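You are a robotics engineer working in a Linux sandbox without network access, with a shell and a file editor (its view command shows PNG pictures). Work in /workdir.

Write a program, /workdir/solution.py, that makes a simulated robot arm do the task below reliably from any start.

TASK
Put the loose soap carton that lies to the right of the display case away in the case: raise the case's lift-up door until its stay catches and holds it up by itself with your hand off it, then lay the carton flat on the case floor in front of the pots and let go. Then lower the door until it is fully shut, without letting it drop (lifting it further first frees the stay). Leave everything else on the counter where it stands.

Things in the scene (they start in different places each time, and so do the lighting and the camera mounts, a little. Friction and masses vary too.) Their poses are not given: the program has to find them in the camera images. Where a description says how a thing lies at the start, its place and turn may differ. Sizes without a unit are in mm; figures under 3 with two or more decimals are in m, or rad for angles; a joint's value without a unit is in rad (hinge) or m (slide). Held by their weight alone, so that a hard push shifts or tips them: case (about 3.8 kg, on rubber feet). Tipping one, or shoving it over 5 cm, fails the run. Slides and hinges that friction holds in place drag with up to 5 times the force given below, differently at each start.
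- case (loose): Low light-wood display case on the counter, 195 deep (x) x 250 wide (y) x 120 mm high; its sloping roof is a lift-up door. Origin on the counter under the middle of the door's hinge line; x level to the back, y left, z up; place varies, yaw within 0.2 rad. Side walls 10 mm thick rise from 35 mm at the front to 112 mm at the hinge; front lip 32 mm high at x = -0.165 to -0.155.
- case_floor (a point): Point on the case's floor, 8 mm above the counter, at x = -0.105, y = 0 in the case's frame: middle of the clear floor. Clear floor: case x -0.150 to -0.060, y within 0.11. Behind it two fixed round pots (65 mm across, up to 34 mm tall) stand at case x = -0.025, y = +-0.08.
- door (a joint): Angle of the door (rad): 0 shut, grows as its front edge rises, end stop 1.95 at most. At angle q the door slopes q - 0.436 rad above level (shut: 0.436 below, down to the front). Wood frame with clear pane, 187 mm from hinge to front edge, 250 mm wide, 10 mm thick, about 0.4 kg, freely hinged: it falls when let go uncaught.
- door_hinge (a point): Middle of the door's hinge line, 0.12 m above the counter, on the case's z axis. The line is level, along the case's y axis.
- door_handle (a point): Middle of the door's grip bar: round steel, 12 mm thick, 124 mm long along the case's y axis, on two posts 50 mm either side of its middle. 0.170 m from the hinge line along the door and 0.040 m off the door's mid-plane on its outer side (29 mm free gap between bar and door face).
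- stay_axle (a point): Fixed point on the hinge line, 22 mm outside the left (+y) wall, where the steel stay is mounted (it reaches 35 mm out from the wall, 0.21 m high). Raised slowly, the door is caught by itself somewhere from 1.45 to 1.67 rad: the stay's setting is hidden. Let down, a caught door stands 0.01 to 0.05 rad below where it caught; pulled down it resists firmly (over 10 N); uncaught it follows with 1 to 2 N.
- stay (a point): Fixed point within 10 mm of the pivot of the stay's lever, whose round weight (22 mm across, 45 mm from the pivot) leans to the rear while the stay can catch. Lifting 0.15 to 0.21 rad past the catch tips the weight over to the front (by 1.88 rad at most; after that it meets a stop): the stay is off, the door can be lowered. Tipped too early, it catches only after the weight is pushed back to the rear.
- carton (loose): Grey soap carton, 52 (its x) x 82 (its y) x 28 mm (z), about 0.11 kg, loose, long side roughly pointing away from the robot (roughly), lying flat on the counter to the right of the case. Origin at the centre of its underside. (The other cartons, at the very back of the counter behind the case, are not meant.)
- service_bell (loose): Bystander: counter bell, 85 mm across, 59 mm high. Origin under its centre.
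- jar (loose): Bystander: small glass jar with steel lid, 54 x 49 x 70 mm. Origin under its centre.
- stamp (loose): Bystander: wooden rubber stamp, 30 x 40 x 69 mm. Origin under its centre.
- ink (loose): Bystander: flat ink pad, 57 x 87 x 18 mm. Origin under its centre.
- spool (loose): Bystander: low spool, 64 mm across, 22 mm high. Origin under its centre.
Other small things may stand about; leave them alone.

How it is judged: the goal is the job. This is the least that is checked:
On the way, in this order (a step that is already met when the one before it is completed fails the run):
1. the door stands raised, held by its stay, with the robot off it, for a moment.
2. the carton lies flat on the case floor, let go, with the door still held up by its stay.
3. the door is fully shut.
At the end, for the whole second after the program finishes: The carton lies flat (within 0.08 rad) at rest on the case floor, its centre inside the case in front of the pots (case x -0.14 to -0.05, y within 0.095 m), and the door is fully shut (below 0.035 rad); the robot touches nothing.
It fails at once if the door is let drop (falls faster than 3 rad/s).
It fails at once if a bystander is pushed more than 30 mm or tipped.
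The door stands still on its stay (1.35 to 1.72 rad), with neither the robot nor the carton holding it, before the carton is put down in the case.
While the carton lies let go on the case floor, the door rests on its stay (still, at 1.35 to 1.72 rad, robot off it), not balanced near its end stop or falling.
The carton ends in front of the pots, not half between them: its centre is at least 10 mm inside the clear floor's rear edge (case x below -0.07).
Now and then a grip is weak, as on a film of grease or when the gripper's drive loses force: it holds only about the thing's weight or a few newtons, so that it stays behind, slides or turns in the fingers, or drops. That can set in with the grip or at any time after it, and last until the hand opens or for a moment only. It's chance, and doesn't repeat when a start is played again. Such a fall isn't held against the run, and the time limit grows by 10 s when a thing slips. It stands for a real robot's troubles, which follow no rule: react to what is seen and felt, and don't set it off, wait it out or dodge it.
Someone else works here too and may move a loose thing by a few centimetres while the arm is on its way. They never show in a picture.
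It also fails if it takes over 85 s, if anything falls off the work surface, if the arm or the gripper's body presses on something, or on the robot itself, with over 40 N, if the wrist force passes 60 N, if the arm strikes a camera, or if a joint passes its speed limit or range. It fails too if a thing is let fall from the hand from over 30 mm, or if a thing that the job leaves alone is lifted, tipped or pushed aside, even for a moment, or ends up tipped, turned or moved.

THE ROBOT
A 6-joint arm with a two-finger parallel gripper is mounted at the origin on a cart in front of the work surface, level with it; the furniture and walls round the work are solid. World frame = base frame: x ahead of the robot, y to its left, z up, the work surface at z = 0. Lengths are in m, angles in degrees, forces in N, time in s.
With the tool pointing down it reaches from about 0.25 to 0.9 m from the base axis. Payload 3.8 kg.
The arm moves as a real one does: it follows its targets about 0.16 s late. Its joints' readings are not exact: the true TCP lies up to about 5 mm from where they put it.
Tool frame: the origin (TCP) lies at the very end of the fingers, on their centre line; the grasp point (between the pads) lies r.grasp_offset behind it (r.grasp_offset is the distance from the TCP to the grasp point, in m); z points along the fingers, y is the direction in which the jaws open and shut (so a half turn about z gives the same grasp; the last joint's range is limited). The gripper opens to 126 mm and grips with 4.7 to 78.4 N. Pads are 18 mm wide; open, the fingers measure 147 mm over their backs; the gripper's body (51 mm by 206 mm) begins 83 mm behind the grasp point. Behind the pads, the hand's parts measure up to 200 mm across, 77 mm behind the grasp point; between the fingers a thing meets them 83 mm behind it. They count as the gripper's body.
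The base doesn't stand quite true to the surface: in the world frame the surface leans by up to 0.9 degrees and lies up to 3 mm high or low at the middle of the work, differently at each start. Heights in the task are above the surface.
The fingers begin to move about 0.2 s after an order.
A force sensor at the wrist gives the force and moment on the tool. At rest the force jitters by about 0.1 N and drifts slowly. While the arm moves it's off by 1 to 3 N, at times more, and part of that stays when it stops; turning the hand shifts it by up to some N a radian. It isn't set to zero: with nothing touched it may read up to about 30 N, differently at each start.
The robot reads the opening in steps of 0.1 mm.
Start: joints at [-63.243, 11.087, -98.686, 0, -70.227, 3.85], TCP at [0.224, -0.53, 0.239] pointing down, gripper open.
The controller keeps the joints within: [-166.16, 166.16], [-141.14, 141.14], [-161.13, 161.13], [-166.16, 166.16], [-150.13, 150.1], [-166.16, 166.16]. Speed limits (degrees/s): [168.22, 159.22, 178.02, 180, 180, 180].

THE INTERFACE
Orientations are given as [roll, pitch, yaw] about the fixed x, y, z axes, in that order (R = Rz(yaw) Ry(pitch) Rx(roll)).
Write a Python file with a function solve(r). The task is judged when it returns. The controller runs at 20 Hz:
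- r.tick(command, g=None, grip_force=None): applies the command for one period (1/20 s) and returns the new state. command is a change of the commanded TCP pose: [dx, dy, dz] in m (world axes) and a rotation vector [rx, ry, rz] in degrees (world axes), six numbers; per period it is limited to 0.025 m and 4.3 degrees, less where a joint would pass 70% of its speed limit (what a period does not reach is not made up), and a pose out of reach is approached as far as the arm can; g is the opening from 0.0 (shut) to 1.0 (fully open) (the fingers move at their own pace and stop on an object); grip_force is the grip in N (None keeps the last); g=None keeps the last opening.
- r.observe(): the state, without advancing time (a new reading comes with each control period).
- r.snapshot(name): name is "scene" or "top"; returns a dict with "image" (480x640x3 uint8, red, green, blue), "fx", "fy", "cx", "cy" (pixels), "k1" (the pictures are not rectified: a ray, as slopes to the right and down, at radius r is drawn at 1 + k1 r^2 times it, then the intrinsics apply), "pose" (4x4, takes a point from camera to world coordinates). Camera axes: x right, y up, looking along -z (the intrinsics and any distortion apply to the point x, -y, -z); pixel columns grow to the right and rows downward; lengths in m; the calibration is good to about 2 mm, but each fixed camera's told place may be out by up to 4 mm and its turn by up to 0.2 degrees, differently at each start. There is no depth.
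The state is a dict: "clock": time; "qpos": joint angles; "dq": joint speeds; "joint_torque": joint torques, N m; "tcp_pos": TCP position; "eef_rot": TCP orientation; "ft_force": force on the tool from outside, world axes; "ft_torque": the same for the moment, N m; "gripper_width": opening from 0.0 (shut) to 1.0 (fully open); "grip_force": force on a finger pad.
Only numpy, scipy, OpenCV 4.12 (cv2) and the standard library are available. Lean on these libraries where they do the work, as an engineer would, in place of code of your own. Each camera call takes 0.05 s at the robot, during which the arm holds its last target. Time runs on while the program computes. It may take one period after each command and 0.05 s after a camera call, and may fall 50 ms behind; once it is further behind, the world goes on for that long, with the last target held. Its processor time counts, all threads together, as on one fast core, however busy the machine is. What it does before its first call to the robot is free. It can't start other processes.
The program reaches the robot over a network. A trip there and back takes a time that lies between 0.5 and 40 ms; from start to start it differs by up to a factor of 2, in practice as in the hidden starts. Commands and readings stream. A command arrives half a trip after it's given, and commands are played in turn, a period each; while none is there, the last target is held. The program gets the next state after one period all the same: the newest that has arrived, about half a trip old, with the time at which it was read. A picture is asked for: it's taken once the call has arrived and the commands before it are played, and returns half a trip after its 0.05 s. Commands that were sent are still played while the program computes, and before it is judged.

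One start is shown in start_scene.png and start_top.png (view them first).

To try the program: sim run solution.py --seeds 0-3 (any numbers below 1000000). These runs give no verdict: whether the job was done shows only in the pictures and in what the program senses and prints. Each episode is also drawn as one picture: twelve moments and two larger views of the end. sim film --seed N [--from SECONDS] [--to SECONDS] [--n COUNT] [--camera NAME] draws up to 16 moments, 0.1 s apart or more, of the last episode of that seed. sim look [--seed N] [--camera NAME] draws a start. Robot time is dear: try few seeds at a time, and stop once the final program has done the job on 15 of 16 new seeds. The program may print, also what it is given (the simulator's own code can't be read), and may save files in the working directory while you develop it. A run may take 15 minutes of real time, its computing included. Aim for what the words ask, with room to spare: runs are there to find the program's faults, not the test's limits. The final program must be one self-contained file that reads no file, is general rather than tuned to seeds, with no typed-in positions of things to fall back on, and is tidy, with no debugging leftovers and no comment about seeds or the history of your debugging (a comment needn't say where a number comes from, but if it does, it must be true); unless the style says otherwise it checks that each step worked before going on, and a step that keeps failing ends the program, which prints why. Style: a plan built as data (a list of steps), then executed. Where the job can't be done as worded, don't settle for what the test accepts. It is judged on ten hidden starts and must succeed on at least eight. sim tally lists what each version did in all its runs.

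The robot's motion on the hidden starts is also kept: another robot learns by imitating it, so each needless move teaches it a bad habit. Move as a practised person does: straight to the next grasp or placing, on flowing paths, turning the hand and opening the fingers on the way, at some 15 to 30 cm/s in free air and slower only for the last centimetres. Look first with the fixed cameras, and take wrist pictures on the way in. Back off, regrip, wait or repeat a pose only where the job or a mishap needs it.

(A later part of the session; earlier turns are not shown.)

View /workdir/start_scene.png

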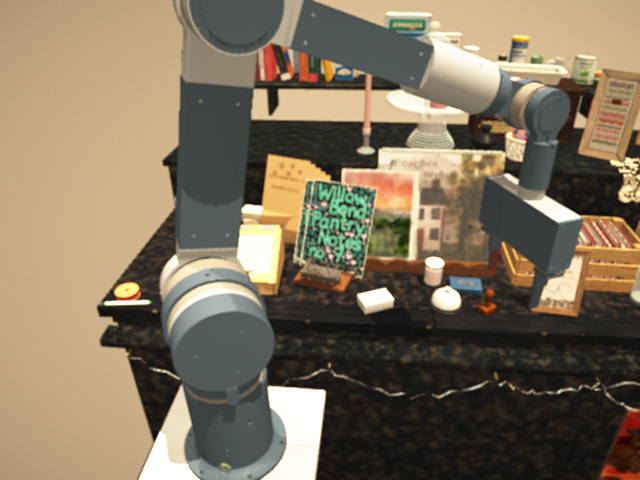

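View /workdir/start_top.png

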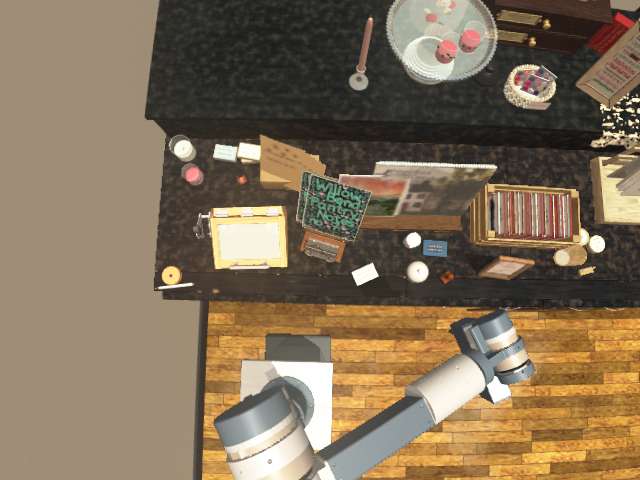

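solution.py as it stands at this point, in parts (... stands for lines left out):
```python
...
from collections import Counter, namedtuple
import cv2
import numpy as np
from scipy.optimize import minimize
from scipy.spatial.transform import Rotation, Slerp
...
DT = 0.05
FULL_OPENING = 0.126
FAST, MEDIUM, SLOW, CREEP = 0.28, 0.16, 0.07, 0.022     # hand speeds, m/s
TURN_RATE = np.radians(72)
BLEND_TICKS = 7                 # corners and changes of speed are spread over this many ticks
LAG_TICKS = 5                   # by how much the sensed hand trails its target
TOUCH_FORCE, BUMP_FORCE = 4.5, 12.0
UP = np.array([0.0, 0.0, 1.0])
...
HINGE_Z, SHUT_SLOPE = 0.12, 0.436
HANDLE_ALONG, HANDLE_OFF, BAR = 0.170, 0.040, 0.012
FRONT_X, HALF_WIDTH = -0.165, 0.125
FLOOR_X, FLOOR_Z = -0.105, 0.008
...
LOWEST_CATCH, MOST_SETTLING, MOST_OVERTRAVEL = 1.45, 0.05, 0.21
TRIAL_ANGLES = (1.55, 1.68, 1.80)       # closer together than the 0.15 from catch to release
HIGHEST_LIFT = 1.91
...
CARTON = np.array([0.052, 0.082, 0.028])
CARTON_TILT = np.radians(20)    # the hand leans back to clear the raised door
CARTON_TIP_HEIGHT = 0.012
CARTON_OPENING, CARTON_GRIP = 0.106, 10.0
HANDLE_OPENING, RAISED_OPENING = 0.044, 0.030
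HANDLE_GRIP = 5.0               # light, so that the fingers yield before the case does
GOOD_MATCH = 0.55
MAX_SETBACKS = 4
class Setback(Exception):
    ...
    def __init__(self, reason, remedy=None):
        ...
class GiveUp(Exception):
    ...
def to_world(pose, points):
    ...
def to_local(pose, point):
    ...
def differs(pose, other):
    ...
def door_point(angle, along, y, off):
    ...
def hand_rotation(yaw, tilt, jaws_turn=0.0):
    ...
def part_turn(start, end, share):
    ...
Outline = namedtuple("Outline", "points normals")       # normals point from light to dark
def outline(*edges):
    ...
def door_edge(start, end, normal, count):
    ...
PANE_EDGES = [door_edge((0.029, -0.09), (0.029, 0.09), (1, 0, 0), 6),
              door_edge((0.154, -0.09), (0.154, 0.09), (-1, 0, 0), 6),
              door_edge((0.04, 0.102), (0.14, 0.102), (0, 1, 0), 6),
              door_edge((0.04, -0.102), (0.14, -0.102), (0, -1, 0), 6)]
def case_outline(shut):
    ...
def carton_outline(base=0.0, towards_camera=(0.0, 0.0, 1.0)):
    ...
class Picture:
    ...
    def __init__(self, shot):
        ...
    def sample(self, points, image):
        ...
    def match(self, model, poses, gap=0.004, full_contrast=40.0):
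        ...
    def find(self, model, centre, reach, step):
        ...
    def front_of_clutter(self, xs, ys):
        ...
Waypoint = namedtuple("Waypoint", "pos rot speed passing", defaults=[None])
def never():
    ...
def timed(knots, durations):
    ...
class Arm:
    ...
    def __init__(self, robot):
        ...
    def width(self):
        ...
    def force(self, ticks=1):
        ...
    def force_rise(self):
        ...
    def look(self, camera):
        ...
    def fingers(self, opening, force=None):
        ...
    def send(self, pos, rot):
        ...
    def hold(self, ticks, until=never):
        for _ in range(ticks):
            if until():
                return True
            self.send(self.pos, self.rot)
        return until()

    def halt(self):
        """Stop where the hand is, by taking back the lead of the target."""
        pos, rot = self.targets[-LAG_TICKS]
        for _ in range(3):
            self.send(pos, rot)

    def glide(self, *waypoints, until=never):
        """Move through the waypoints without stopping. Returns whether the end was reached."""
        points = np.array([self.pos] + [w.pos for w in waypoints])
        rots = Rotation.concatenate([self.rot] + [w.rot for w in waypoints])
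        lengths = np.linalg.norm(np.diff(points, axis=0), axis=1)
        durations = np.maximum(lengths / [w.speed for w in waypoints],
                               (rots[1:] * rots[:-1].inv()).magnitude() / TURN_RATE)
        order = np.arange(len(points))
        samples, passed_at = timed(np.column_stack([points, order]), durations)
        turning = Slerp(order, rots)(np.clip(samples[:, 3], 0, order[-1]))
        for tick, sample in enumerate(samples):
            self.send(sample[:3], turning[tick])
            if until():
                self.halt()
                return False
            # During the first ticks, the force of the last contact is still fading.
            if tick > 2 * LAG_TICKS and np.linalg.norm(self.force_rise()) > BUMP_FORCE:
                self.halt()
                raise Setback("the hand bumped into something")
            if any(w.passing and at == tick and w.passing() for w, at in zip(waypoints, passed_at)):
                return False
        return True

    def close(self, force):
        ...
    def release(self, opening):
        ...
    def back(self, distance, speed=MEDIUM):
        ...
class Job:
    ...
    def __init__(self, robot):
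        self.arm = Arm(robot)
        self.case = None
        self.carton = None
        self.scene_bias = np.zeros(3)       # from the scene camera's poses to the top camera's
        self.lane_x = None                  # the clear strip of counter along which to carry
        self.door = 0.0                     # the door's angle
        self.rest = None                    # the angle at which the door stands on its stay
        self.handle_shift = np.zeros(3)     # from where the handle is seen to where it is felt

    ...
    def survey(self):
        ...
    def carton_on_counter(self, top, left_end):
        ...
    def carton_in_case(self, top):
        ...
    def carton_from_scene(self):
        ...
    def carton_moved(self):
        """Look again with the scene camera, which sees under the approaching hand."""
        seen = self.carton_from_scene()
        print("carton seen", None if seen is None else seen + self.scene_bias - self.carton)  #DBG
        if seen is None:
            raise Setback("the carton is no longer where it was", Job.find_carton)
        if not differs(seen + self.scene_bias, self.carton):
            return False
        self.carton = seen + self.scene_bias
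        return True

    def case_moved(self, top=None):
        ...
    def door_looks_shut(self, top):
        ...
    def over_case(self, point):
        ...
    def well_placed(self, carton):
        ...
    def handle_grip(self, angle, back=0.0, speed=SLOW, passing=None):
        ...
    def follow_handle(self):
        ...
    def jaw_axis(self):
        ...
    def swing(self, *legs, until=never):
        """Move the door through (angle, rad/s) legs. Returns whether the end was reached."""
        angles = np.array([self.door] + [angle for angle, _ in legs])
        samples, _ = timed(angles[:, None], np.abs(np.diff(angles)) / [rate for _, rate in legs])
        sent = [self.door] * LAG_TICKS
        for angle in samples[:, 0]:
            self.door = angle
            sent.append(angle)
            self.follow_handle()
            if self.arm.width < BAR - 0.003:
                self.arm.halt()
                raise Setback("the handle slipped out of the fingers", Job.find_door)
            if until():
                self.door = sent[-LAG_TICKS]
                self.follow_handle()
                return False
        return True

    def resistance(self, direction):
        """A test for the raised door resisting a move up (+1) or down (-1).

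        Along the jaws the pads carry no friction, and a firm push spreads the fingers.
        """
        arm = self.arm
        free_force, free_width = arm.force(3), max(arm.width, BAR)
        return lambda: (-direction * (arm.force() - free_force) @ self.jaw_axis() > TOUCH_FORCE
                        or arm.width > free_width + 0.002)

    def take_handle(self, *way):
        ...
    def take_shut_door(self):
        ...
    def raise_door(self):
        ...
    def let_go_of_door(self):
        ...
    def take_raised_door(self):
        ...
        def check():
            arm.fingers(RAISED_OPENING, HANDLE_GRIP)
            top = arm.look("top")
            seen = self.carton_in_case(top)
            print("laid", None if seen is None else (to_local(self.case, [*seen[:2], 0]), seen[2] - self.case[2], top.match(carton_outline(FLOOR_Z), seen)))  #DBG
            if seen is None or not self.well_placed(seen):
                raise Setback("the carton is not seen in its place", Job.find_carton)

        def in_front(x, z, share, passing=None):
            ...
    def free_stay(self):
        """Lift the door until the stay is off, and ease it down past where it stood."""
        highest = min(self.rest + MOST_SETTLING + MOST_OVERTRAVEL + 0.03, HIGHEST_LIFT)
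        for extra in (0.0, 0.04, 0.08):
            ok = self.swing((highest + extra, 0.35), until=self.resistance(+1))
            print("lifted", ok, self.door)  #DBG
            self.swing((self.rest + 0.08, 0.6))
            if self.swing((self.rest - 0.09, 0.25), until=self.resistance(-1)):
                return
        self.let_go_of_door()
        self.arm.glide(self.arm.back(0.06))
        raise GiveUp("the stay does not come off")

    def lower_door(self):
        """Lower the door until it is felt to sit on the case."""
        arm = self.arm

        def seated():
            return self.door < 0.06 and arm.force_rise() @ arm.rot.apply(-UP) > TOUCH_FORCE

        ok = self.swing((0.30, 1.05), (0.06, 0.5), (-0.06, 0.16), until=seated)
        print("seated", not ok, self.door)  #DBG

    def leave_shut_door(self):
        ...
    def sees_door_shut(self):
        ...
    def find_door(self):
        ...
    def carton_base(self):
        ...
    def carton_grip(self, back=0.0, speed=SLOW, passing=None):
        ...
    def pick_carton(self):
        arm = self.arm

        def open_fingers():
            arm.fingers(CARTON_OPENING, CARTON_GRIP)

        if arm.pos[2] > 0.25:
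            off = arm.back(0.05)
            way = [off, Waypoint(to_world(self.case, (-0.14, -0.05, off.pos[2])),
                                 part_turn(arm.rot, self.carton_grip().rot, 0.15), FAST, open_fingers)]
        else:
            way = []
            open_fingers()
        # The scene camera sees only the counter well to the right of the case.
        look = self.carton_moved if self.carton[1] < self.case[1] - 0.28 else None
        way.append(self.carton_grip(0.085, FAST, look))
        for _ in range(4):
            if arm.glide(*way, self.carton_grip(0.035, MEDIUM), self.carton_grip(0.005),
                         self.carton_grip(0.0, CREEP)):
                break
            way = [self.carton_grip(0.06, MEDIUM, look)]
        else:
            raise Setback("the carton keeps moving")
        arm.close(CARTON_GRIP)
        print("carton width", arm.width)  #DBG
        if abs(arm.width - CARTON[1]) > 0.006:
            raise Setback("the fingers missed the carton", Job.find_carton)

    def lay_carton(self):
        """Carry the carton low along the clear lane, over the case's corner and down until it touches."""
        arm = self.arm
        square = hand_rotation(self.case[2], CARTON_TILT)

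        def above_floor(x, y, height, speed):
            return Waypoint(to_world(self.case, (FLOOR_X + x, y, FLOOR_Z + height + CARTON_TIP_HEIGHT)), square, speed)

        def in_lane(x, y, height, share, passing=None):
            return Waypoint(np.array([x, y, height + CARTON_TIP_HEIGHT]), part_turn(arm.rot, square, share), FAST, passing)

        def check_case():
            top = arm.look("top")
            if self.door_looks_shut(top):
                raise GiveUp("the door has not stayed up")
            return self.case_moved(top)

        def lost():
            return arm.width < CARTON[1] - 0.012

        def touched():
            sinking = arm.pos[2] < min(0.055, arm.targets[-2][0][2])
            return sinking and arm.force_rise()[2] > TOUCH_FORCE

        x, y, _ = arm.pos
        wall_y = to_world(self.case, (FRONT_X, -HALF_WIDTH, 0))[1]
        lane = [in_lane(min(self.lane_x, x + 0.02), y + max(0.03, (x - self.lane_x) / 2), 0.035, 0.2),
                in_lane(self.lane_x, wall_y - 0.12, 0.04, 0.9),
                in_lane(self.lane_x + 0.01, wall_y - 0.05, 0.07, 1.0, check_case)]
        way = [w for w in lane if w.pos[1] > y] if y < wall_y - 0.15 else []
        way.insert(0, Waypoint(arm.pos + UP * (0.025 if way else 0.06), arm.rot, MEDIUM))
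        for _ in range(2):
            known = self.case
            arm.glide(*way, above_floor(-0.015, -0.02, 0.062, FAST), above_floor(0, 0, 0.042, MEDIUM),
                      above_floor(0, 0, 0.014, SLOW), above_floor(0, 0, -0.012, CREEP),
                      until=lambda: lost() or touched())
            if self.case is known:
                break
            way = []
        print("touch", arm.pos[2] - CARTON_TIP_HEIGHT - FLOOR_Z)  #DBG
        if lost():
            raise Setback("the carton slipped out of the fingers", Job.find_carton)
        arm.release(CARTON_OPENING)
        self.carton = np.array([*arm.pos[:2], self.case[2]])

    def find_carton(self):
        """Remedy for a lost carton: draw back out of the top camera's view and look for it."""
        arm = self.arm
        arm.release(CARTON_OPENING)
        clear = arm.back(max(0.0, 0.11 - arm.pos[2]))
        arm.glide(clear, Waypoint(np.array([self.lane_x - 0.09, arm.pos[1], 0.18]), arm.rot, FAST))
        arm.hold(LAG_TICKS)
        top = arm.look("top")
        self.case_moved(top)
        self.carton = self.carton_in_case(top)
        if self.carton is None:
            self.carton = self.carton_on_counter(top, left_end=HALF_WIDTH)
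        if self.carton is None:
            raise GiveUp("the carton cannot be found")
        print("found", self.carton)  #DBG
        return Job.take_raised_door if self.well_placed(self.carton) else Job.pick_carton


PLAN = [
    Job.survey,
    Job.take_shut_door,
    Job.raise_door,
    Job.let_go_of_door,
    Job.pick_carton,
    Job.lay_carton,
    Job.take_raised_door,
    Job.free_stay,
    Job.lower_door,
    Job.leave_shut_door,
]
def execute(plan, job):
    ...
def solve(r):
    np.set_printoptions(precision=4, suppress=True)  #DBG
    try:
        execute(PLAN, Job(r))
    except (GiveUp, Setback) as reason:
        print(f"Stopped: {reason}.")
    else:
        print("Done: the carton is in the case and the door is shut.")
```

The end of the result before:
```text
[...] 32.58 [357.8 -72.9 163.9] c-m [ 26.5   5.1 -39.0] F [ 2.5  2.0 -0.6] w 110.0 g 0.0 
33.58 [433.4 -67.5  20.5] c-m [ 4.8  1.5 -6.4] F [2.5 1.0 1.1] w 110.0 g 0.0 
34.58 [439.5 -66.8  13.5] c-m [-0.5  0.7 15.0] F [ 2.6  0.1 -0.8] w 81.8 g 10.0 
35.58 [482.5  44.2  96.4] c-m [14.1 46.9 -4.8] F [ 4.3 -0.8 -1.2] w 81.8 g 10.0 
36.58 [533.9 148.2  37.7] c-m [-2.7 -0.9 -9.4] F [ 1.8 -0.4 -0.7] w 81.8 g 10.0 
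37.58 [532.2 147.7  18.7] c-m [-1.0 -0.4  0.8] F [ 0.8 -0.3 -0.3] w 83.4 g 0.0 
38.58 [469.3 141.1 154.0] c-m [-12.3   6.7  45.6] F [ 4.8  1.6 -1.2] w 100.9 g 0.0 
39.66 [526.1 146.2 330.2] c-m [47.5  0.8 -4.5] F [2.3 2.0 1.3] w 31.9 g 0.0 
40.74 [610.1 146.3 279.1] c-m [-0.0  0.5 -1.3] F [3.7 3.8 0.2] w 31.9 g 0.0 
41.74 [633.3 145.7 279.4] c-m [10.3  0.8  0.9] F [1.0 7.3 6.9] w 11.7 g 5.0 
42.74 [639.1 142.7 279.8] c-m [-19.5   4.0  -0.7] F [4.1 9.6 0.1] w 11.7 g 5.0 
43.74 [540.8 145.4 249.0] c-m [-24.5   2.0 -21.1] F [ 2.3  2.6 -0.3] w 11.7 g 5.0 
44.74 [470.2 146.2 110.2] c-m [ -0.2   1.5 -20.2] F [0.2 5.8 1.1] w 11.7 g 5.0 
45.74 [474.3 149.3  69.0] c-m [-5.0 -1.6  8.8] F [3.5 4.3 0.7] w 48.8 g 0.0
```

```bash
cd /workdir; python3 - <<'E'
s=open('work.py').read()
def rep(a,b):
    global s
    assert s.count(a)==1,(s.count(a),a)
    s=s.replace(a,b)
def block(a,b,new):
    global s
    i=s.index(a);j=s.index(b,i);s=s[:i]+new+s[j:]
rep('''    def glide(''','''    def stop_sinking(self):
        """Halt a hand that is going down; any other may run on to its target."""
        if self.pos[2] < self.targets[-LAG_TICKS][0][2]:
            self.halt()

    def glide(''')
rep("            if until():\n                self.halt()\n","            if until():\n                self.stop_sinking()\n")
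rep("                self.arm.halt()\n                raise Setback(\"the handle slipped","                self.arm.stop_sinking()\n                raise Setback(\"the handle slipped")
rep("        Along the jaws the pads carry no friction, and a firm push spreads the fingers.\n","        Along the jaws the pads carry no friction. A push spreads weak fingers before it\n        reaches `limit`.\n")
rep("return push > limit or self.arm.width > BAR + 0.003","return push > (limit / 3 if self.arm.width > BAR + 0.003 else limit)")
rep("self.scene_bias = np.zeros(3)       # from the scene camera's poses to the top camera's","self.scene_bias = None              # from the scene camera's carton pose to the top camera's")
rep('''        # The scene camera sees only the counter well to the right of the case.
        look = self.carton_moved if self.carton[1] < self.case[1] - 0.28 else None
''','''        look = None if self.scene_bias is None else self.carton_moved
''')
rep('''        self.carton = self.carton_in_case(top)
        if self.carton is None:
            self.carton = self''','''        self.scene_bias = None              # it held only for where the carton first lay
        self.carton = self.carton_in_case(top)
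        if self.carton is None:
            self.carton = self''')
rep('''Job.find_carton)

        def in_front''','''Job.find_carton)
            self.carton = seen

        def in_front''')
rep("        self.carton = np.array([*arm.pos[:2], self.case[2]])\n","")
rep("        ok = self.swing((highest","        self.swing((highest");rep("        ok = self.swing((self.rest + 0.02, 0.6), (self.rest - 0.09, 0.25), (0.30, 1.05), (0.06, 0.5), (-0.09, 0.16), until=stopped)",
"        self.swing((self.rest + 0.02, 0.6), (self.rest - 0.09, 0.25), (0.30, 1.05), (0.06, 0.5), (-0.09, 0.16),\n                   until=stopped)")
rep('print("lifted", ok, self.door)','print("lifted", self.door)');rep('print("seated", not ok, self.door)','print("seated", self.door)')
block("    try:\n        execute","\0" if 0 else "        print(f\"Stopped",'''    job = Job(r)
    try:
        execute(PLAN, job)
    except (GiveUp, Setback) as reason:
''')
rep('''        print("Done: the carton is in the case and the door is shut.")''','''        x, y = job.in_case_frame(job.carton)
        print(f"Done: the stay held the door at {job.rest:.2f} rad, the carton lies at case "
              f"x = {x:.3f}, y = {y:.3f}, and the door is shut.")''')
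open('work.py','w').write(s)
open('solution.py','w').write(''.join(l for l in s.splitlines(True) if '#DBG' not in l))
E
cat solution.py; awk 'length>120' solution.py
```

```text
"""Put the soap carton away in the display case: raise the door onto its stay, lay the
carton inside, free the stay and lower the door.

Poses on the counter are (x, y, yaw). Lengths are in m, angles in rad, forces in N.
"""
from collections import Counter, namedtuple
from functools import reduce

import cv2
import numpy as np
from scipy.optimize import minimize
from scipy.spatial.transform import Rotation, Slerp

# Robot
DT = 0.05
FULL_OPENING = 0.126
FAST, MEDIUM, SLOW, CREEP = 0.28, 0.16, 0.07, 0.022     # hand speeds, m/s
TURN_RATE = np.radians(66)
BLEND_TICKS = 7                 # corners and changes of speed are spread over this many ticks
LAG_TICKS = 5                   # by how much the sensed hand trails its target
TOUCH_FORCE, BUMP_FORCE = 4.5, 12.0
UP = np.array([0.0, 0.0, 1.0])
# Each joint's axis and its place in the link before it, fitted to the robot's own readings.
JOINT_AXES = np.array([(0, 0, 1), (0, 1, 0), (0, -1, 0), (0, 0, 1), (0, -1, 0), (0, 0, 1)], float)
JOINT_PLACES = np.array([(0, 0, 0), (0, 0, 0.3096), (0, 0, 0.4598), (0, 0.0154, 0.5157), (0, 0, 0), (0, -0.054, 0)])
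TOOL_LENGTH = 0.3479
JOINT_STEP = 0.62 * DT * np.radians([168.22, 159.22, 178.02, 180, 180, 180])    # the controller cuts at 0.7

# Case and door, in the case's frame
HINGE_Z, SHUT_SLOPE = 0.12, 0.436
HANDLE_ALONG, HANDLE_OFF, BAR = 0.170, 0.040, 0.012
FRONT_X, HALF_WIDTH = -0.165, 0.125
FLOOR_X, FLOOR_Z = -0.105, 0.008

# Stay
LOWEST_CATCH, MOST_SETTLING, MOST_OVERTRAVEL = 1.45, 0.05, 0.21
TRIAL_ANGLES = (1.54, 1.67, 1.79)       # closer together than the 0.15 from catch to release
HIGHEST_LIFT = 1.91

# Grips
CARTON = np.array([0.052, 0.082, 0.028])
CARTON_TILT = np.radians(20)    # the hand leans back to clear the raised door
CARTON_TIP_HEIGHT = 0.012
CARTON_OPENING, CARTON_GRIP = 0.110, 10.0
HANDLE_OPENING, RAISED_OPENING = 0.085, 0.032
HANDLE_GRIP = 5.0               # light, so that the fingers yield before the case does

GOOD_MATCH = 0.55
MAX_SETBACKS = 4


class Setback(Exception):
    """A step did not work, but the plan can go on after `remedy`, or by repeating the step.

    A remedy is a method of Job that returns the step at which to go on.
    """

    def __init__(self, reason, remedy=None):
        super().__init__(reason)
        self.remedy = remedy


class GiveUp(Exception):
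    """The job cannot be finished."""


# ---------------------------------------------------------------- geometry

def to_world(pose, points):
    """Points of an object's frame in the world; poses and points broadcast."""
    pose, points = np.asarray(pose), np.asarray(points)
    c, s = np.cos(pose[..., 2]), np.sin(pose[..., 2])
    x, y, z = points[..., 0], points[..., 1], points[..., 2]
    return np.stack(np.broadcast_arrays(pose[..., 0] + c * x - s * y,
                                        pose[..., 1] + s * x + c * y, z), -1)


def to_local(pose, point):
    return Rotation.from_euler("z", -pose[2]).apply(point - np.array([pose[0], pose[1], 0.0]))


def differs(pose, other):
    return np.linalg.norm(pose[:2] - other[:2]) > 0.006 or abs(pose[2] - other[2]) > 0.1


def door_point(angle, along, y, off):
    """A point of the door in the case's frame: `along` from the hinge, `off` its mid-plane."""
    c, s = np.cos(angle - SHUT_SLOPE), np.sin(angle - SHUT_SLOPE)
    return np.array([off * s - along * c, y, HINGE_Z + along * s + off * c])


def hand_rotation(yaw, tilt, jaws_turn=0.0):
    """Fingers down, leaning back by `tilt` from the heading `yaw`; jaws across it unless turned."""
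    return Rotation.from_euler("ZYZ", [yaw, -tilt, jaws_turn]) * Rotation.from_euler("x", np.pi)


def part_turn(start, end, share):
    return Slerp([0, 1], Rotation.concatenate([start, end]))(share)


# ---------------------------------------------------------------- vision

Outline = namedtuple("Outline", "points normals")       # normals point from light to dark


def outline(*edges):
    """Sample points on edges given as (start, end, normal, count)."""
    return Outline(np.vstack([np.linspace(a, b, n) for a, b, _, n in edges]),
                   np.vstack([np.tile(normal, (n, 1)) for _, _, normal, n in edges]))


def door_edge(start, end, normal, count):
    """An edge on the shut door's outer face, between two (along, y) points."""
    return door_point(0.0, *start, 0.005), door_point(0.0, *end, 0.005), normal, count


PANE_EDGES = [door_edge((0.029, -0.09), (0.029, 0.09), (1, 0, 0), 6),
              door_edge((0.154, -0.09), (0.154, 0.09), (-1, 0, 0), 6),
              door_edge((0.04, 0.102), (0.14, 0.102), (0, 1, 0), 6),
              door_edge((0.04, -0.102), (0.14, -0.102), (0, -1, 0), 6)]
BACK_EDGE = ((0.028, -0.105, 0.112), (0.028, 0.105, 0.112), (1, 0, 0), 10)
PANE = outline(*PANE_EDGES)
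SHUT_CASE = outline(BACK_EDGE, *PANE_EDGES,
                    door_edge((0.02, HALF_WIDTH), (0.175, HALF_WIDTH), (0, 1, 0), 8),
                    door_edge((0.02, -HALF_WIDTH), (0.175, -HALF_WIDTH), (0, -1, 0), 8),
                    door_edge((0.187, 0.08), (0.187, 0.115), (-1, 0, 0), 4),
                    door_edge((0.187, -0.08), (0.187, -0.115), (-1, 0, 0), 4))
# From the top camera the right wall shows down to its foot, the left wall only from inside.
OPEN_CASE = outline(BACK_EDGE,
                    ((-0.155, HALF_WIDTH, 0.04), (-0.08, HALF_WIDTH, 0.075), (0, 1, 0), 8),
                    ((-0.155, -HALF_WIDTH, 0.005), (-0.02, -HALF_WIDTH, 0.005), (0, -1, 0), 8),
                    ((FRONT_X, -0.11, 0.02), (FRONT_X, 0.11, 0.02), (-1, 0, 0), 10))


def carton_outline(base=0.0, towards_camera=(0.0, 0.0, 1.0)):
    """The silhouette: the upper edge of each side, or the lower one of a side in plain view."""
    edges = []
    for axis in (0, 1):
        for side in (-1, 1):
            normal, along = side * np.eye(3)[axis], np.eye(3)[1 - axis]
            height = base + (0.0 if normal @ towards_camera > 0.25 else CARTON[2])
            middle, reach = normal * CARTON / 2 + UP * height, along * (CARTON / 2 - 0.005)
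            edges.append((middle - reach, middle + reach, normal, 6))
    return outline(*edges)


def whiteness(image):
    """Sets the carton, the pane and the door's frame off from what surrounds them."""
    return reduce(cv2.min, cv2.split(image))


def brightness(image):
    """Sets wood, lit or shaded, off from the dark counter."""
    return reduce(cv2.max, cv2.split(image))


def greyness(image):
    """Sets the carton off from the wood of the case, whatever the shadows."""
    return cv2.divide(whiteness(image), brightness(image), scale=255)


class Picture:
    """A camera's picture, reduced to one channel in which outlines are fitted."""

    def __init__(self, shot, channel=whiteness):
        self.shot = shot
        self.eye = shot["pose"][:3, 3]
        self.channel = channel(shot["image"]).astype(np.float32)

    def by(self, channel):
        return Picture(self.shot, channel)

    def sample(self, points):
        """The channel's values at a two-dimensional array of world points."""
        shot = self.shot
        p = (points - self.eye).astype(np.float32) @ shot["pose"][:3, :3].astype(np.float32)
        u, v = -p[..., 0] / p[..., 2], p[..., 1] / p[..., 2]
        bend = 1 + np.float32(shot["k1"]) * (u * u + v * v)
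        return cv2.remap(self.channel, (shot["fx"] * bend * u + shot["cx"]).astype(np.float32),
                         (shot["fy"] * bend * v + shot["cy"]).astype(np.float32), cv2.INTER_LINEAR)

    def match(self, model, poses, gap=0.004, full_contrast=40.0):
        """How well the outline's edges show at each pose, from -1 to 1."""
        sides = np.vstack([model.points - gap * model.normals, model.points + gap * model.normals])
        points = to_world(np.atleast_2d(poses).astype(np.float32)[:, None], sides.astype(np.float32))
        light, dark = np.hsplit(self.sample(points), 2)
        return np.tanh((light - dark) / full_contrast).mean(axis=1)

    def find(self, model, centre, reach, step):
        """The best pose within `reach` of `centre`, or None if the outline is not there."""
        axes = [c + s * np.arange(-round(r / s), round(r / s) + 1)
                for c, r, s in zip(centre, reach, step)]
        grid = np.stack(np.meshgrid(*axes), -1).reshape(-1, 3)
        scores = [self.match(model, part, gap=0.75 * step[0], full_contrast=70.0)
                  for part in np.array_split(grid, len(grid) // 2000 + 1)]
        start = grid[np.argmax(np.concatenate(scores))]
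        pose = minimize(lambda p: -self.match(model, p, 0.003, 150.0)[0], start, method="Nelder-Mead",
                        options=dict(initial_simplex=np.vstack([start, start + np.diag(step) / 2]),
                                     xatol=1e-3, fatol=1e-3, maxfev=90)).x
        return pose if self.match(model, pose)[0] > GOOD_MATCH else None

    def front_of_clutter(self, xs, ys):
        """The least x at which something stands out from the dark counter, within xs by ys."""
        patch = cv2.blur(self.sample(np.stack(np.broadcast_arrays(xs[:, None], ys, 0.0), -1)), (5, 5))
        rows = (patch > np.percentile(patch, 30) + 48).any(axis=1)
        return xs[rows].min(initial=xs[-1])


# ---------------------------------------------------------------- motion

# `passing` is called as the hand passes the waypoint; a true result means the target has moved.
Waypoint = namedtuple("Waypoint", "pos rot speed passing", defaults=[None])


def never():
    return False


def timed(knots, durations):
    """One sample per tick of a smoothed path through `knots`, and the tick of each later knot."""
    times = np.concatenate([[0.0], np.cumsum(np.maximum(durations, 1e-3))]) / DT
    ticks = np.arange(2 - BLEND_TICKS, np.ceil(times[-1]) + BLEND_TICKS)
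    window = np.hanning(BLEND_TICKS + 4)[2:-2]
    columns = [np.convolve(np.interp(ticks, times, column), window / window.sum(), "valid")
               for column in np.transpose(knots)]
    return np.transpose(columns), np.round(times[1:] + BLEND_TICKS // 2 - 1).astype(int)


def jacobian(joints):
    """From a change of the joint angles to the shift and turn of the hand."""
    frame, place, places, axes = np.eye(3), np.zeros(3), [], []
    for offset, axis, turn in zip(JOINT_PLACES, JOINT_AXES,
                                  Rotation.from_rotvec(JOINT_AXES * joints[:, None]).as_matrix()):
        place = place + frame @ offset
        places.append(place)
        axes.append(frame @ axis)
        frame = frame @ turn
    tcp = place + frame @ UP * TOOL_LENGTH
    return np.hstack([np.cross(axes, tcp - places), axes]).T


class Arm:
    """Streams hand poses to the controller and keeps what the robot senses."""

    def __init__(self, robot):
        self.robot = robot
        self.state = robot.observe()
        self.pos = np.array(self.state["tcp_pos"])
        self.rot = Rotation.from_euler("xyz", self.state["eef_rot"], degrees=True)
        self.targets = [(self.pos, self.rot)] * LAG_TICKS
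        self.forces = [np.array(self.state["ft_force"])]
        self.opening = self.grip_force = None

    @property
    def width(self):
        return self.state["gripper_width"] * FULL_OPENING

    def force(self, ticks=1):
        return np.mean(self.forces[-ticks:], axis=0)

    def force_rise(self):
        """The change of force over the last few ticks, which is free of the sensor's drift."""
        return self.forces[-1] - np.mean(self.forces[-8:][:4], axis=0)

    def look(self, camera):
        return Picture(self.robot.snapshot(camera))

    def fingers(self, opening, force=None):
        """Order an opening; it goes out with the next tick."""
        self.opening, self.grip_force = opening / FULL_OPENING, force

    def send(self, pos, rot):
        """One tick towards a pose, never further than the controller will go: it drops the rest."""
        shift, turn = pos - self.pos, (rot * self.rot.inv()).as_rotvec()
        joints = np.radians(self.state["qpos"] + 0.2 * np.asarray(self.state["dq"]))
        joint_step = np.linalg.lstsq(jacobian(joints), np.concatenate([shift, turn]), rcond=None)[0]
        share = 1 / max(1.0, np.linalg.norm(shift) / 0.02, np.linalg.norm(turn) / np.radians(4.0),
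                        *np.abs(joint_step) / JOINT_STEP)
        shift, turn = share * shift, share * turn
        self.state = self.robot.tick(np.concatenate([shift, np.degrees(turn)]), self.opening, self.grip_force)
        self.pos, self.rot = self.pos + shift, Rotation.from_rotvec(turn) * self.rot
        self.targets.append((self.pos, self.rot))
        self.forces.append(np.array(self.state["ft_force"]))

    def hold(self, ticks, until=never):
        for _ in range(ticks):
            if until():
                return True
            self.send(self.pos, self.rot)
        return until()

    def halt(self):
        """Stop where the hand is, by taking back the lead of the target."""
        pos, rot = self.targets[-LAG_TICKS]
        for _ in range(3):
            self.send(pos, rot)

    def stop_sinking(self):
        """Halt a hand that is going down; any other may run on to its target."""
        if self.pos[2] < self.targets[-LAG_TICKS][0][2]:
            self.halt()

    def glide(self, *waypoints, until=never):
        """Flow through the waypoints. Returns whether a look on the way found the target moved."""
        points = np.array([self.pos] + [w.pos for w in waypoints])
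        rots = Rotation.concatenate([self.rot] + [w.rot for w in waypoints])
        lengths = np.linalg.norm(np.diff(points, axis=0), axis=1)
        durations = np.maximum(lengths / [w.speed for w in waypoints],
                               (rots[1:] * rots[:-1].inv()).magnitude() / TURN_RATE)
        order = np.arange(len(points))
        samples, passed_at = timed(np.column_stack([points, order]), durations)
        turning = Slerp(order, rots)(np.clip(samples[:, 3], 0, order[-1]))
        for tick, sample in enumerate(samples):
            self.send(sample[:3], turning[tick])
            if until():
                self.stop_sinking()
                return False
            # During the first ticks, the force of the last contact is still fading.
            if tick > 2 * LAG_TICKS and np.linalg.norm(self.force_rise()) > BUMP_FORCE:
                self.halt()
                raise Setback("the hand bumped into something")
            if any(w.passing and at == tick and w.passing() for w, at in zip(waypoints, passed_at)):
                return True
        return False

    def approach(self, way, last_stretch, until=never):
        """Glide along `way` and `last_stretch()`, aiming anew whenever the target has moved."""
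        for _ in range(4):
            if not self.glide(*way, *last_stretch(), until=until):
                return
            way = []
        raise Setback("the target keeps moving")

    def close(self, force):
        """Shut the fingers and wait until they have come to rest."""
        self.fingers(0.0, force)
        self.hold(30, lambda: self.state["grip_force"] > 0.5 * force or self.width < 0.002)
< truncated lines 338-416 >
...se_moved(self, top=None):
        top = top or self.arm.look("top")
        shut = self.door == 0.0
        model, top = (SHUT_CASE, top) if shut else (OPEN_CASE, top.by(brightness))
        seen = top.find(model, self.case, (0.056, 0.056, 0.21), (0.008, 0.008, 0.07))
        if seen is None or not differs(seen, self.case):
            return False
        # The hand hides more of the open case, so it takes more to believe in a move.
        new, old = top.match(model, [seen, self.case])
        if new < old + (0.05 if shut else 0.18):
            return False
        self.case = seen
        return True

    def door_looks_shut(self, top):
        return top.match(PANE, self.case, gap=0.007)[0] > 0.45

    def in_case_frame(self, pose):
        return to_local(self.case, np.array([pose[0], pose[1], 0.0]))[:2]

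    def over_case(self, pose):
        x, y = self.in_case_frame(pose)
        return x > FRONT_X and abs(y) < HALF_WIDTH

    def well_placed(self, carton):
        x, y = self.in_case_frame(carton)
        return -0.135 < x < -0.078 and abs(y) < 0.08

    # The door

    def handle_grip(self, angle, back=0.0, speed=SLOW, passing=None):
        """The hand on the handle at a door angle, or `back` short of it.

        The round bar turns between the pads, so the hand stays nearly upright; with the
        door raised the jaws then lie along the handle's path. The depth of the grip allows
        for the bar rolling towards the fingertips as the door rises.
        """
        tilt = np.radians(np.interp(angle, (0, 1.6), (24, 12)))
        depth = np.interp(angle, (0, 0.8), (0.018, 0.015))
        rot = hand_rotation(self.case[2], tilt, np.pi / 2)
        bar = to_world(self.case, door_point(angle, HANDLE_ALONG, 0.0, HANDLE_OFF)) + self.handle_shift
        return Waypoint(bar + rot.apply(UP) * (depth - back), rot, speed, passing)

    def follow_handle(self):
        grip = self.handle_grip(self.door)
        self.arm.send(grip.pos, grip.rot)

    def jaw_axis(self):
        """The direction of the jaws that points to the back of the case."""
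        return self.arm.rot.apply([0, 1, 0])

    def swing(self, *legs, until=never):
        """Move the door through (angle, rad/s) legs. Returns whether the end was reached."""
        angles = np.array([self.door] + [angle for angle, _ in legs])
        samples, _ = timed(angles[:, None], np.abs(np.diff(angles)) / [rate for _, rate in legs])
        sent = [self.door] * LAG_TICKS
        for angle in samples[:, 0]:
            self.door = angle
            sent.append(angle)
            self.follow_handle()
            if self.arm.width < BAR / 2:
                self.arm.stop_sinking()
                raise Setback("the handle slipped out of the fingers", Job.find_door)
            if until():
                self.door = sent[-LAG_TICKS]
                self.follow_handle()
                return False
        return True

    def resists(self, direction, free_force, limit):
        """Whether the raised door resists a move up (+1) or down (-1).

        Along the jaws the pads carry no friction. A push spreads weak fingers before it
        reaches `limit`.
        """
        push = -direction * (self.arm.force() - free_force) @ self.jaw_axis()
        return push > (limit / 3 if self.arm.width > BAR + 0.003 else limit)

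    def take_handle(self, way, last_stretch):
        """Come in along the fingers, close on the bar and centre the hand on it."""
        arm = self.arm
        arm.approach(way, last_stretch)
        opening = arm.width
        arm.fingers(0.0, HANDLE_GRIP)
        arm.hold(3)
        self.unloaded_force = arm.force(3)
        arm.close(HANDLE_GRIP)
        # An off-centre bar stops one finger early and so keeps both apart.
        for _ in range(3):
            if not BAR + 0.002 < arm.width < opening - 0.002:
                break
            side = np.sign((arm.force() - self.unloaded_force) @ self.jaw_axis())
            self.handle_shift = self.handle_shift + self.jaw_axis() * side * (arm.width - BAR) / 2
            for _ in range(LAG_TICKS + 2):
                self.follow_handle()
        if not BAR / 2 < arm.width < BAR + 0.003:
            arm.release(opening)
            raise Setback("the fingers missed the handle")

    def take_shut_door(self):
        self.door, self.handle_shift = 0.0, np.zeros(3)
        self.arm.fingers(HANDLE_OPENING, HANDLE_GRIP)
        self.take_handle([self.handle_grip(0.0, 0.085, FAST)],
                         lambda: [self.handle_grip(0.0, 0.035, MEDIUM, self.case_moved),
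                                  self.handle_grip(0.0, 0.0, SLOW, self.case_moved)])

    def stay_holds(self, lowest_catch):
        """Ease the door down as far as a caught door could settle, and feel whether it stops."""
        free_force = self.arm.force(3)

        def held():
            return self.resists(-1, free_force, 5.5)

        for _ in range(3):
            if self.swing((lowest_catch - MOST_SETTLING - 0.035, 0.16), until=held) and not self.arm.hold(3, held):
                return False
            # The sensor is truer at rest: the resistance must last.
            self.arm.hold(3)
            if held():
                break
        return True

    def raise_door(self):
        """Raise the door in stages until the stay has caught."""
        legs, lowest_catch = [(0.08, 0.5), (1.30, 1.05)], LOWEST_CATCH - 0.02
        for trial in TRIAL_ANGLES:
            self.swing(*legs, (trial, 0.45))
            if self.stay_holds(lowest_catch):
                self.rest = self.door = self.door + 0.012     # takes the pull off the stay
                self.follow_handle()
                return
            legs, lowest_catch = [], trial
        self.swing((0.30, 1.05), (0.0, 0.3))
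        self.leave_shut_door()
        raise GiveUp("the stay does not catch; the door has been shut again")

    def let_go_of_door(self):
        self.arm.release(RAISED_OPENING)

    def take_raised_door(self):
        """Rise in front of the door, checking the carton and turning the hand on the way."""
        arm = self.arm
        above = self.handle_grip(self.door, 0.05, FAST)

        def narrow_fingers():
            arm.fingers(RAISED_OPENING, HANDLE_GRIP)

        def check_carton():
            top = arm.look("top")
            seen = self.carton_in_case(top)
            if seen is None or not self.well_placed(seen):
                raise Setback("the carton is not seen in its place", Job.find_carton)
            self.carton = seen

        def in_front(x, z, share, passing=None):
            return Waypoint(to_world(self.case, (x, 0, z)), part_turn(arm.rot, above.rot, share), FAST, passing)

        out_of_case = [arm.back(0.03), in_front(-0.155, 0.13, 0.0, narrow_fingers)]
        up_to_handle = [in_front(-0.190, 0.23, 0.30, check_carton), in_front(-0.150, above.pos[2], 0.70)]
        if arm.pos[2] < 0.1:
            way = out_of_case + up_to_handle
        else:
            way = up_to_handle if arm.pos[2] < 0.22 else []
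            narrow_fingers()
        self.take_handle([*way, above], lambda: [self.handle_grip(self.door, 0.035, MEDIUM, self.case_moved),
                                                 self.handle_grip(self.door)])

    def free_stay(self):
        """Lift the door far enough to tip the stay's weight over, or until it meets the stop."""
        highest = min(self.rest + MOST_SETTLING + MOST_OVERTRAVEL + 0.03, HIGHEST_LIFT) + self.extra_lift
        self.swing((highest, 0.35), until=lambda: self.resists(+1, self.unloaded_force, 9.0))

    def lower_door(self):
        """Lower the door, gently past where the stay held it, until it is felt to sit on the case."""
        arm = self.arm

        def stopped():
            if self.rest - 0.10 < self.door < self.rest + 0.03:
                return self.resists(-1, self.unloaded_force, 6.0)
            return self.door < 0.06 and arm.force_rise() @ arm.rot.apply(-UP) > TOUCH_FORCE

        self.swing((self.rest + 0.02, 0.6), (self.rest - 0.09, 0.25), (0.30, 1.05), (0.06, 0.5), (-0.09, 0.16),
                   until=stopped)
        if self.door > self.rest / 2:
            raise Setback("the stay still holds the door", Job.lift_further)

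    def lift_further(self):
        """Remedy for a stay that has not come off."""
        self.extra_lift += 0.04
        return Job.free_stay

    def leave_shut_door(self):
        self.arm.release(RAISED_OPENING)
        self.arm.glide(self.arm.back(0.08))
        if not self.sees_door_shut():
            raise GiveUp("the door is not seen to be shut")

    def sees_door_shut(self):
        self.door = 0.0
        top = self.arm.look("top")
        self.case_moved(top)
        return self.door_looks_shut(top)

    def find_door(self):
        """Remedy for a lost handle: get clear of the door and see where it has ended up."""
        self.arm.fingers(RAISED_OPENING)
        clear = self.arm.back(0.06)
        self.arm.glide(clear, clear._replace(pos=to_world(self.case, (-0.20, 0, clear.pos[2]))))
        if self.sees_door_shut():
            return None if self.well_placed(self.carton) else Job.take_shut_door
        if self.rest is None:
            raise GiveUp("the door is lost at an unknown angle")
        self.door = self.rest
        return Job.take_raised_door

    # The carton

    def carton_base(self):
        return FLOOR_Z if self.over_case(self.carton) else 0.0

    def carton_grip(self, back=0.0, speed=SLOW, passing=None):
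        """The hand across the carton's length, its axis through the middle of the pads' contact."""
        rot = hand_rotation(self.carton[2], CARTON_TILT)
        contact = np.array([*self.carton[:2], self.carton_base() + CARTON_TIP_HEIGHT + 0.008])
        return Waypoint(contact + rot.apply(UP) * (0.008 / np.cos(CARTON_TILT) - back), rot, speed, passing)

    def pick_carton(self):
        arm = self.arm

        def open_fingers():
            arm.fingers(CARTON_OPENING, CARTON_GRIP)

        if arm.pos[2] > 0.25:
            off = arm.back(0.05)
            way = [off, Waypoint(to_world(self.case, (-0.14, -0.05, off.pos[2])),
                                 part_turn(arm.rot, self.carton_grip().rot, 0.15), FAST, open_fingers)]
        else:
            way = []
            open_fingers()
        look = None if self.scene_bias is None else self.carton_moved
        arm.approach([*way, self.carton_grip(0.085, FAST)],
                     lambda: [self.carton_grip(0.032, MEDIUM, look), self.carton_grip(0.005),
                              self.carton_grip(0.0, CREEP, look)])
        arm.close(CARTON_GRIP)
        if abs(arm.width - CARTON[1]) > 0.006:
            raise Setback("the fingers missed the carton", Job.find_carton)

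    def lay_carton(self):
        """Carry the carton low along the clear lane, over the case's corner and down until it touches."""
        arm = self.arm

        def carried(position, speed, share=1.0, passing=None):
            """The carton's underside at `position`, turned by `share` of the way to square with the case."""
            rot = part_turn(start_rot, hand_rotation(self.case[2], CARTON_TILT), share)
            return Waypoint(position + UP * CARTON_TIP_HEIGHT, rot, speed, passing)

        def into_case():
            return [carried(to_world(self.case, (FLOOR_X + x, y, FLOOR_Z + z)), speed) for x, y, z, speed in
                    [(-0.025, -0.03, 0.072, FAST), (0, 0, 0.042, MEDIUM), (0, 0, 0.012, SLOW), (0, 0, -0.013, CREEP)]]

        def check_case():
            top = arm.look("top")
            if self.door_looks_shut(top):
                raise GiveUp("the door has not stayed up")
            return self.case_moved(top)

        def lost():
            return arm.width < CARTON[1] - 0.012

        def touched():
            setting_down = arm.pos[2] < min(0.043, arm.targets[-2][0][2])
            return setting_down and arm.force_rise()[2] > TOUCH_FORCE

        (x, y, _), start_rot = arm.pos, arm.rot
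        wall_y = to_world(self.case, (FRONT_X, -HALF_WIDTH, 0))[1]
        if y < wall_y - 0.17:
            joining = (min(self.lane_x, x + 0.02), min(y + max(0.03, (x - self.lane_x) / 2), wall_y - 0.15), 0.035)
            way = [Waypoint(arm.pos + UP * 0.025, arm.rot, MEDIUM),
                   carried(joining, FAST, 0.35),
                   carried((self.lane_x, wall_y - 0.13, 0.042), FAST, 0.85),
                   carried((self.lane_x + 0.01, wall_y - 0.055, 0.08), FAST, passing=check_case)]
        else:
            way = [Waypoint(np.array([x, y, 0.08 + CARTON_TIP_HEIGHT]), arm.rot, MEDIUM)]
        arm.approach(way, into_case, until=lambda: lost() or touched())
        if lost():
            raise Setback("the carton slipped out of the fingers", Job.find_carton)
        arm.release(CARTON_OPENING)

    def find_carton(self):
        """Remedy for a lost carton: draw back out of the top camera's view and look for it."""
        arm = self.arm
        arm.release(CARTON_OPENING)
        clear = arm.back(max(0.0, 0.11 - arm.pos[2]))
        arm.glide(clear, Waypoint(np.array([self.lane_x - 0.09, arm.pos[1], 0.18]),
                                  hand_rotation(self.case[2], CARTON_TILT), FAST))
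        arm.hold(LAG_TICKS)
        top = arm.look("top")
        self.case_moved(top)
        self.scene_bias = None              # it held only for where the carton first lay
        self.carton = self.carton_in_case(top)
        if self.carton is None:
            self.carton = self.carton_on_counter(top, left_end=HALF_WIDTH)
        if self.carton is None:
            raise GiveUp("the carton cannot be found")
        return Job.take_raised_door if self.well_placed(self.carton) else Job.pick_carton


PLAN = [
    Job.survey,
    Job.take_shut_door,
    Job.raise_door,
    Job.let_go_of_door,
    Job.pick_carton,
    Job.lay_carton,
    Job.take_raised_door,
    Job.free_stay,
    Job.lower_door,
    Job.leave_shut_door,
]


def execute(plan, job):
    """Run the steps in turn; after a setback go on where its remedy says (None: all is done)."""
    setbacks = Counter()
    todo = list(plan)
    while todo:
        step = todo.pop(0)
        try:
            step(job)
        except Setback as setback:
            print(f"{step.__name__}: {setback}")
            setbacks[step] += 1
            if setbacks[step] >= MAX_SETBACKS:
                raise GiveUp(f"{step.__name__} keeps failing") from setback
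            resume = setback.remedy(job) if setback.remedy else step
            todo = plan[plan.index(resume):] if resume else []


def solve(r):
    job = Job(r)
    try:
        execute(PLAN, job)
    except (GiveUp, Setback) as reason:
        print(f"Stopped: {reason}.")
    else:
        x, y = job.in_case_frame(job.carton)
        print(f"Done: the stay held the door at {job.rest:.2f} rad, the carton lies at case "
              f"x = {x:.3f}, y = {y:.3f}, and the door is shut.")
```

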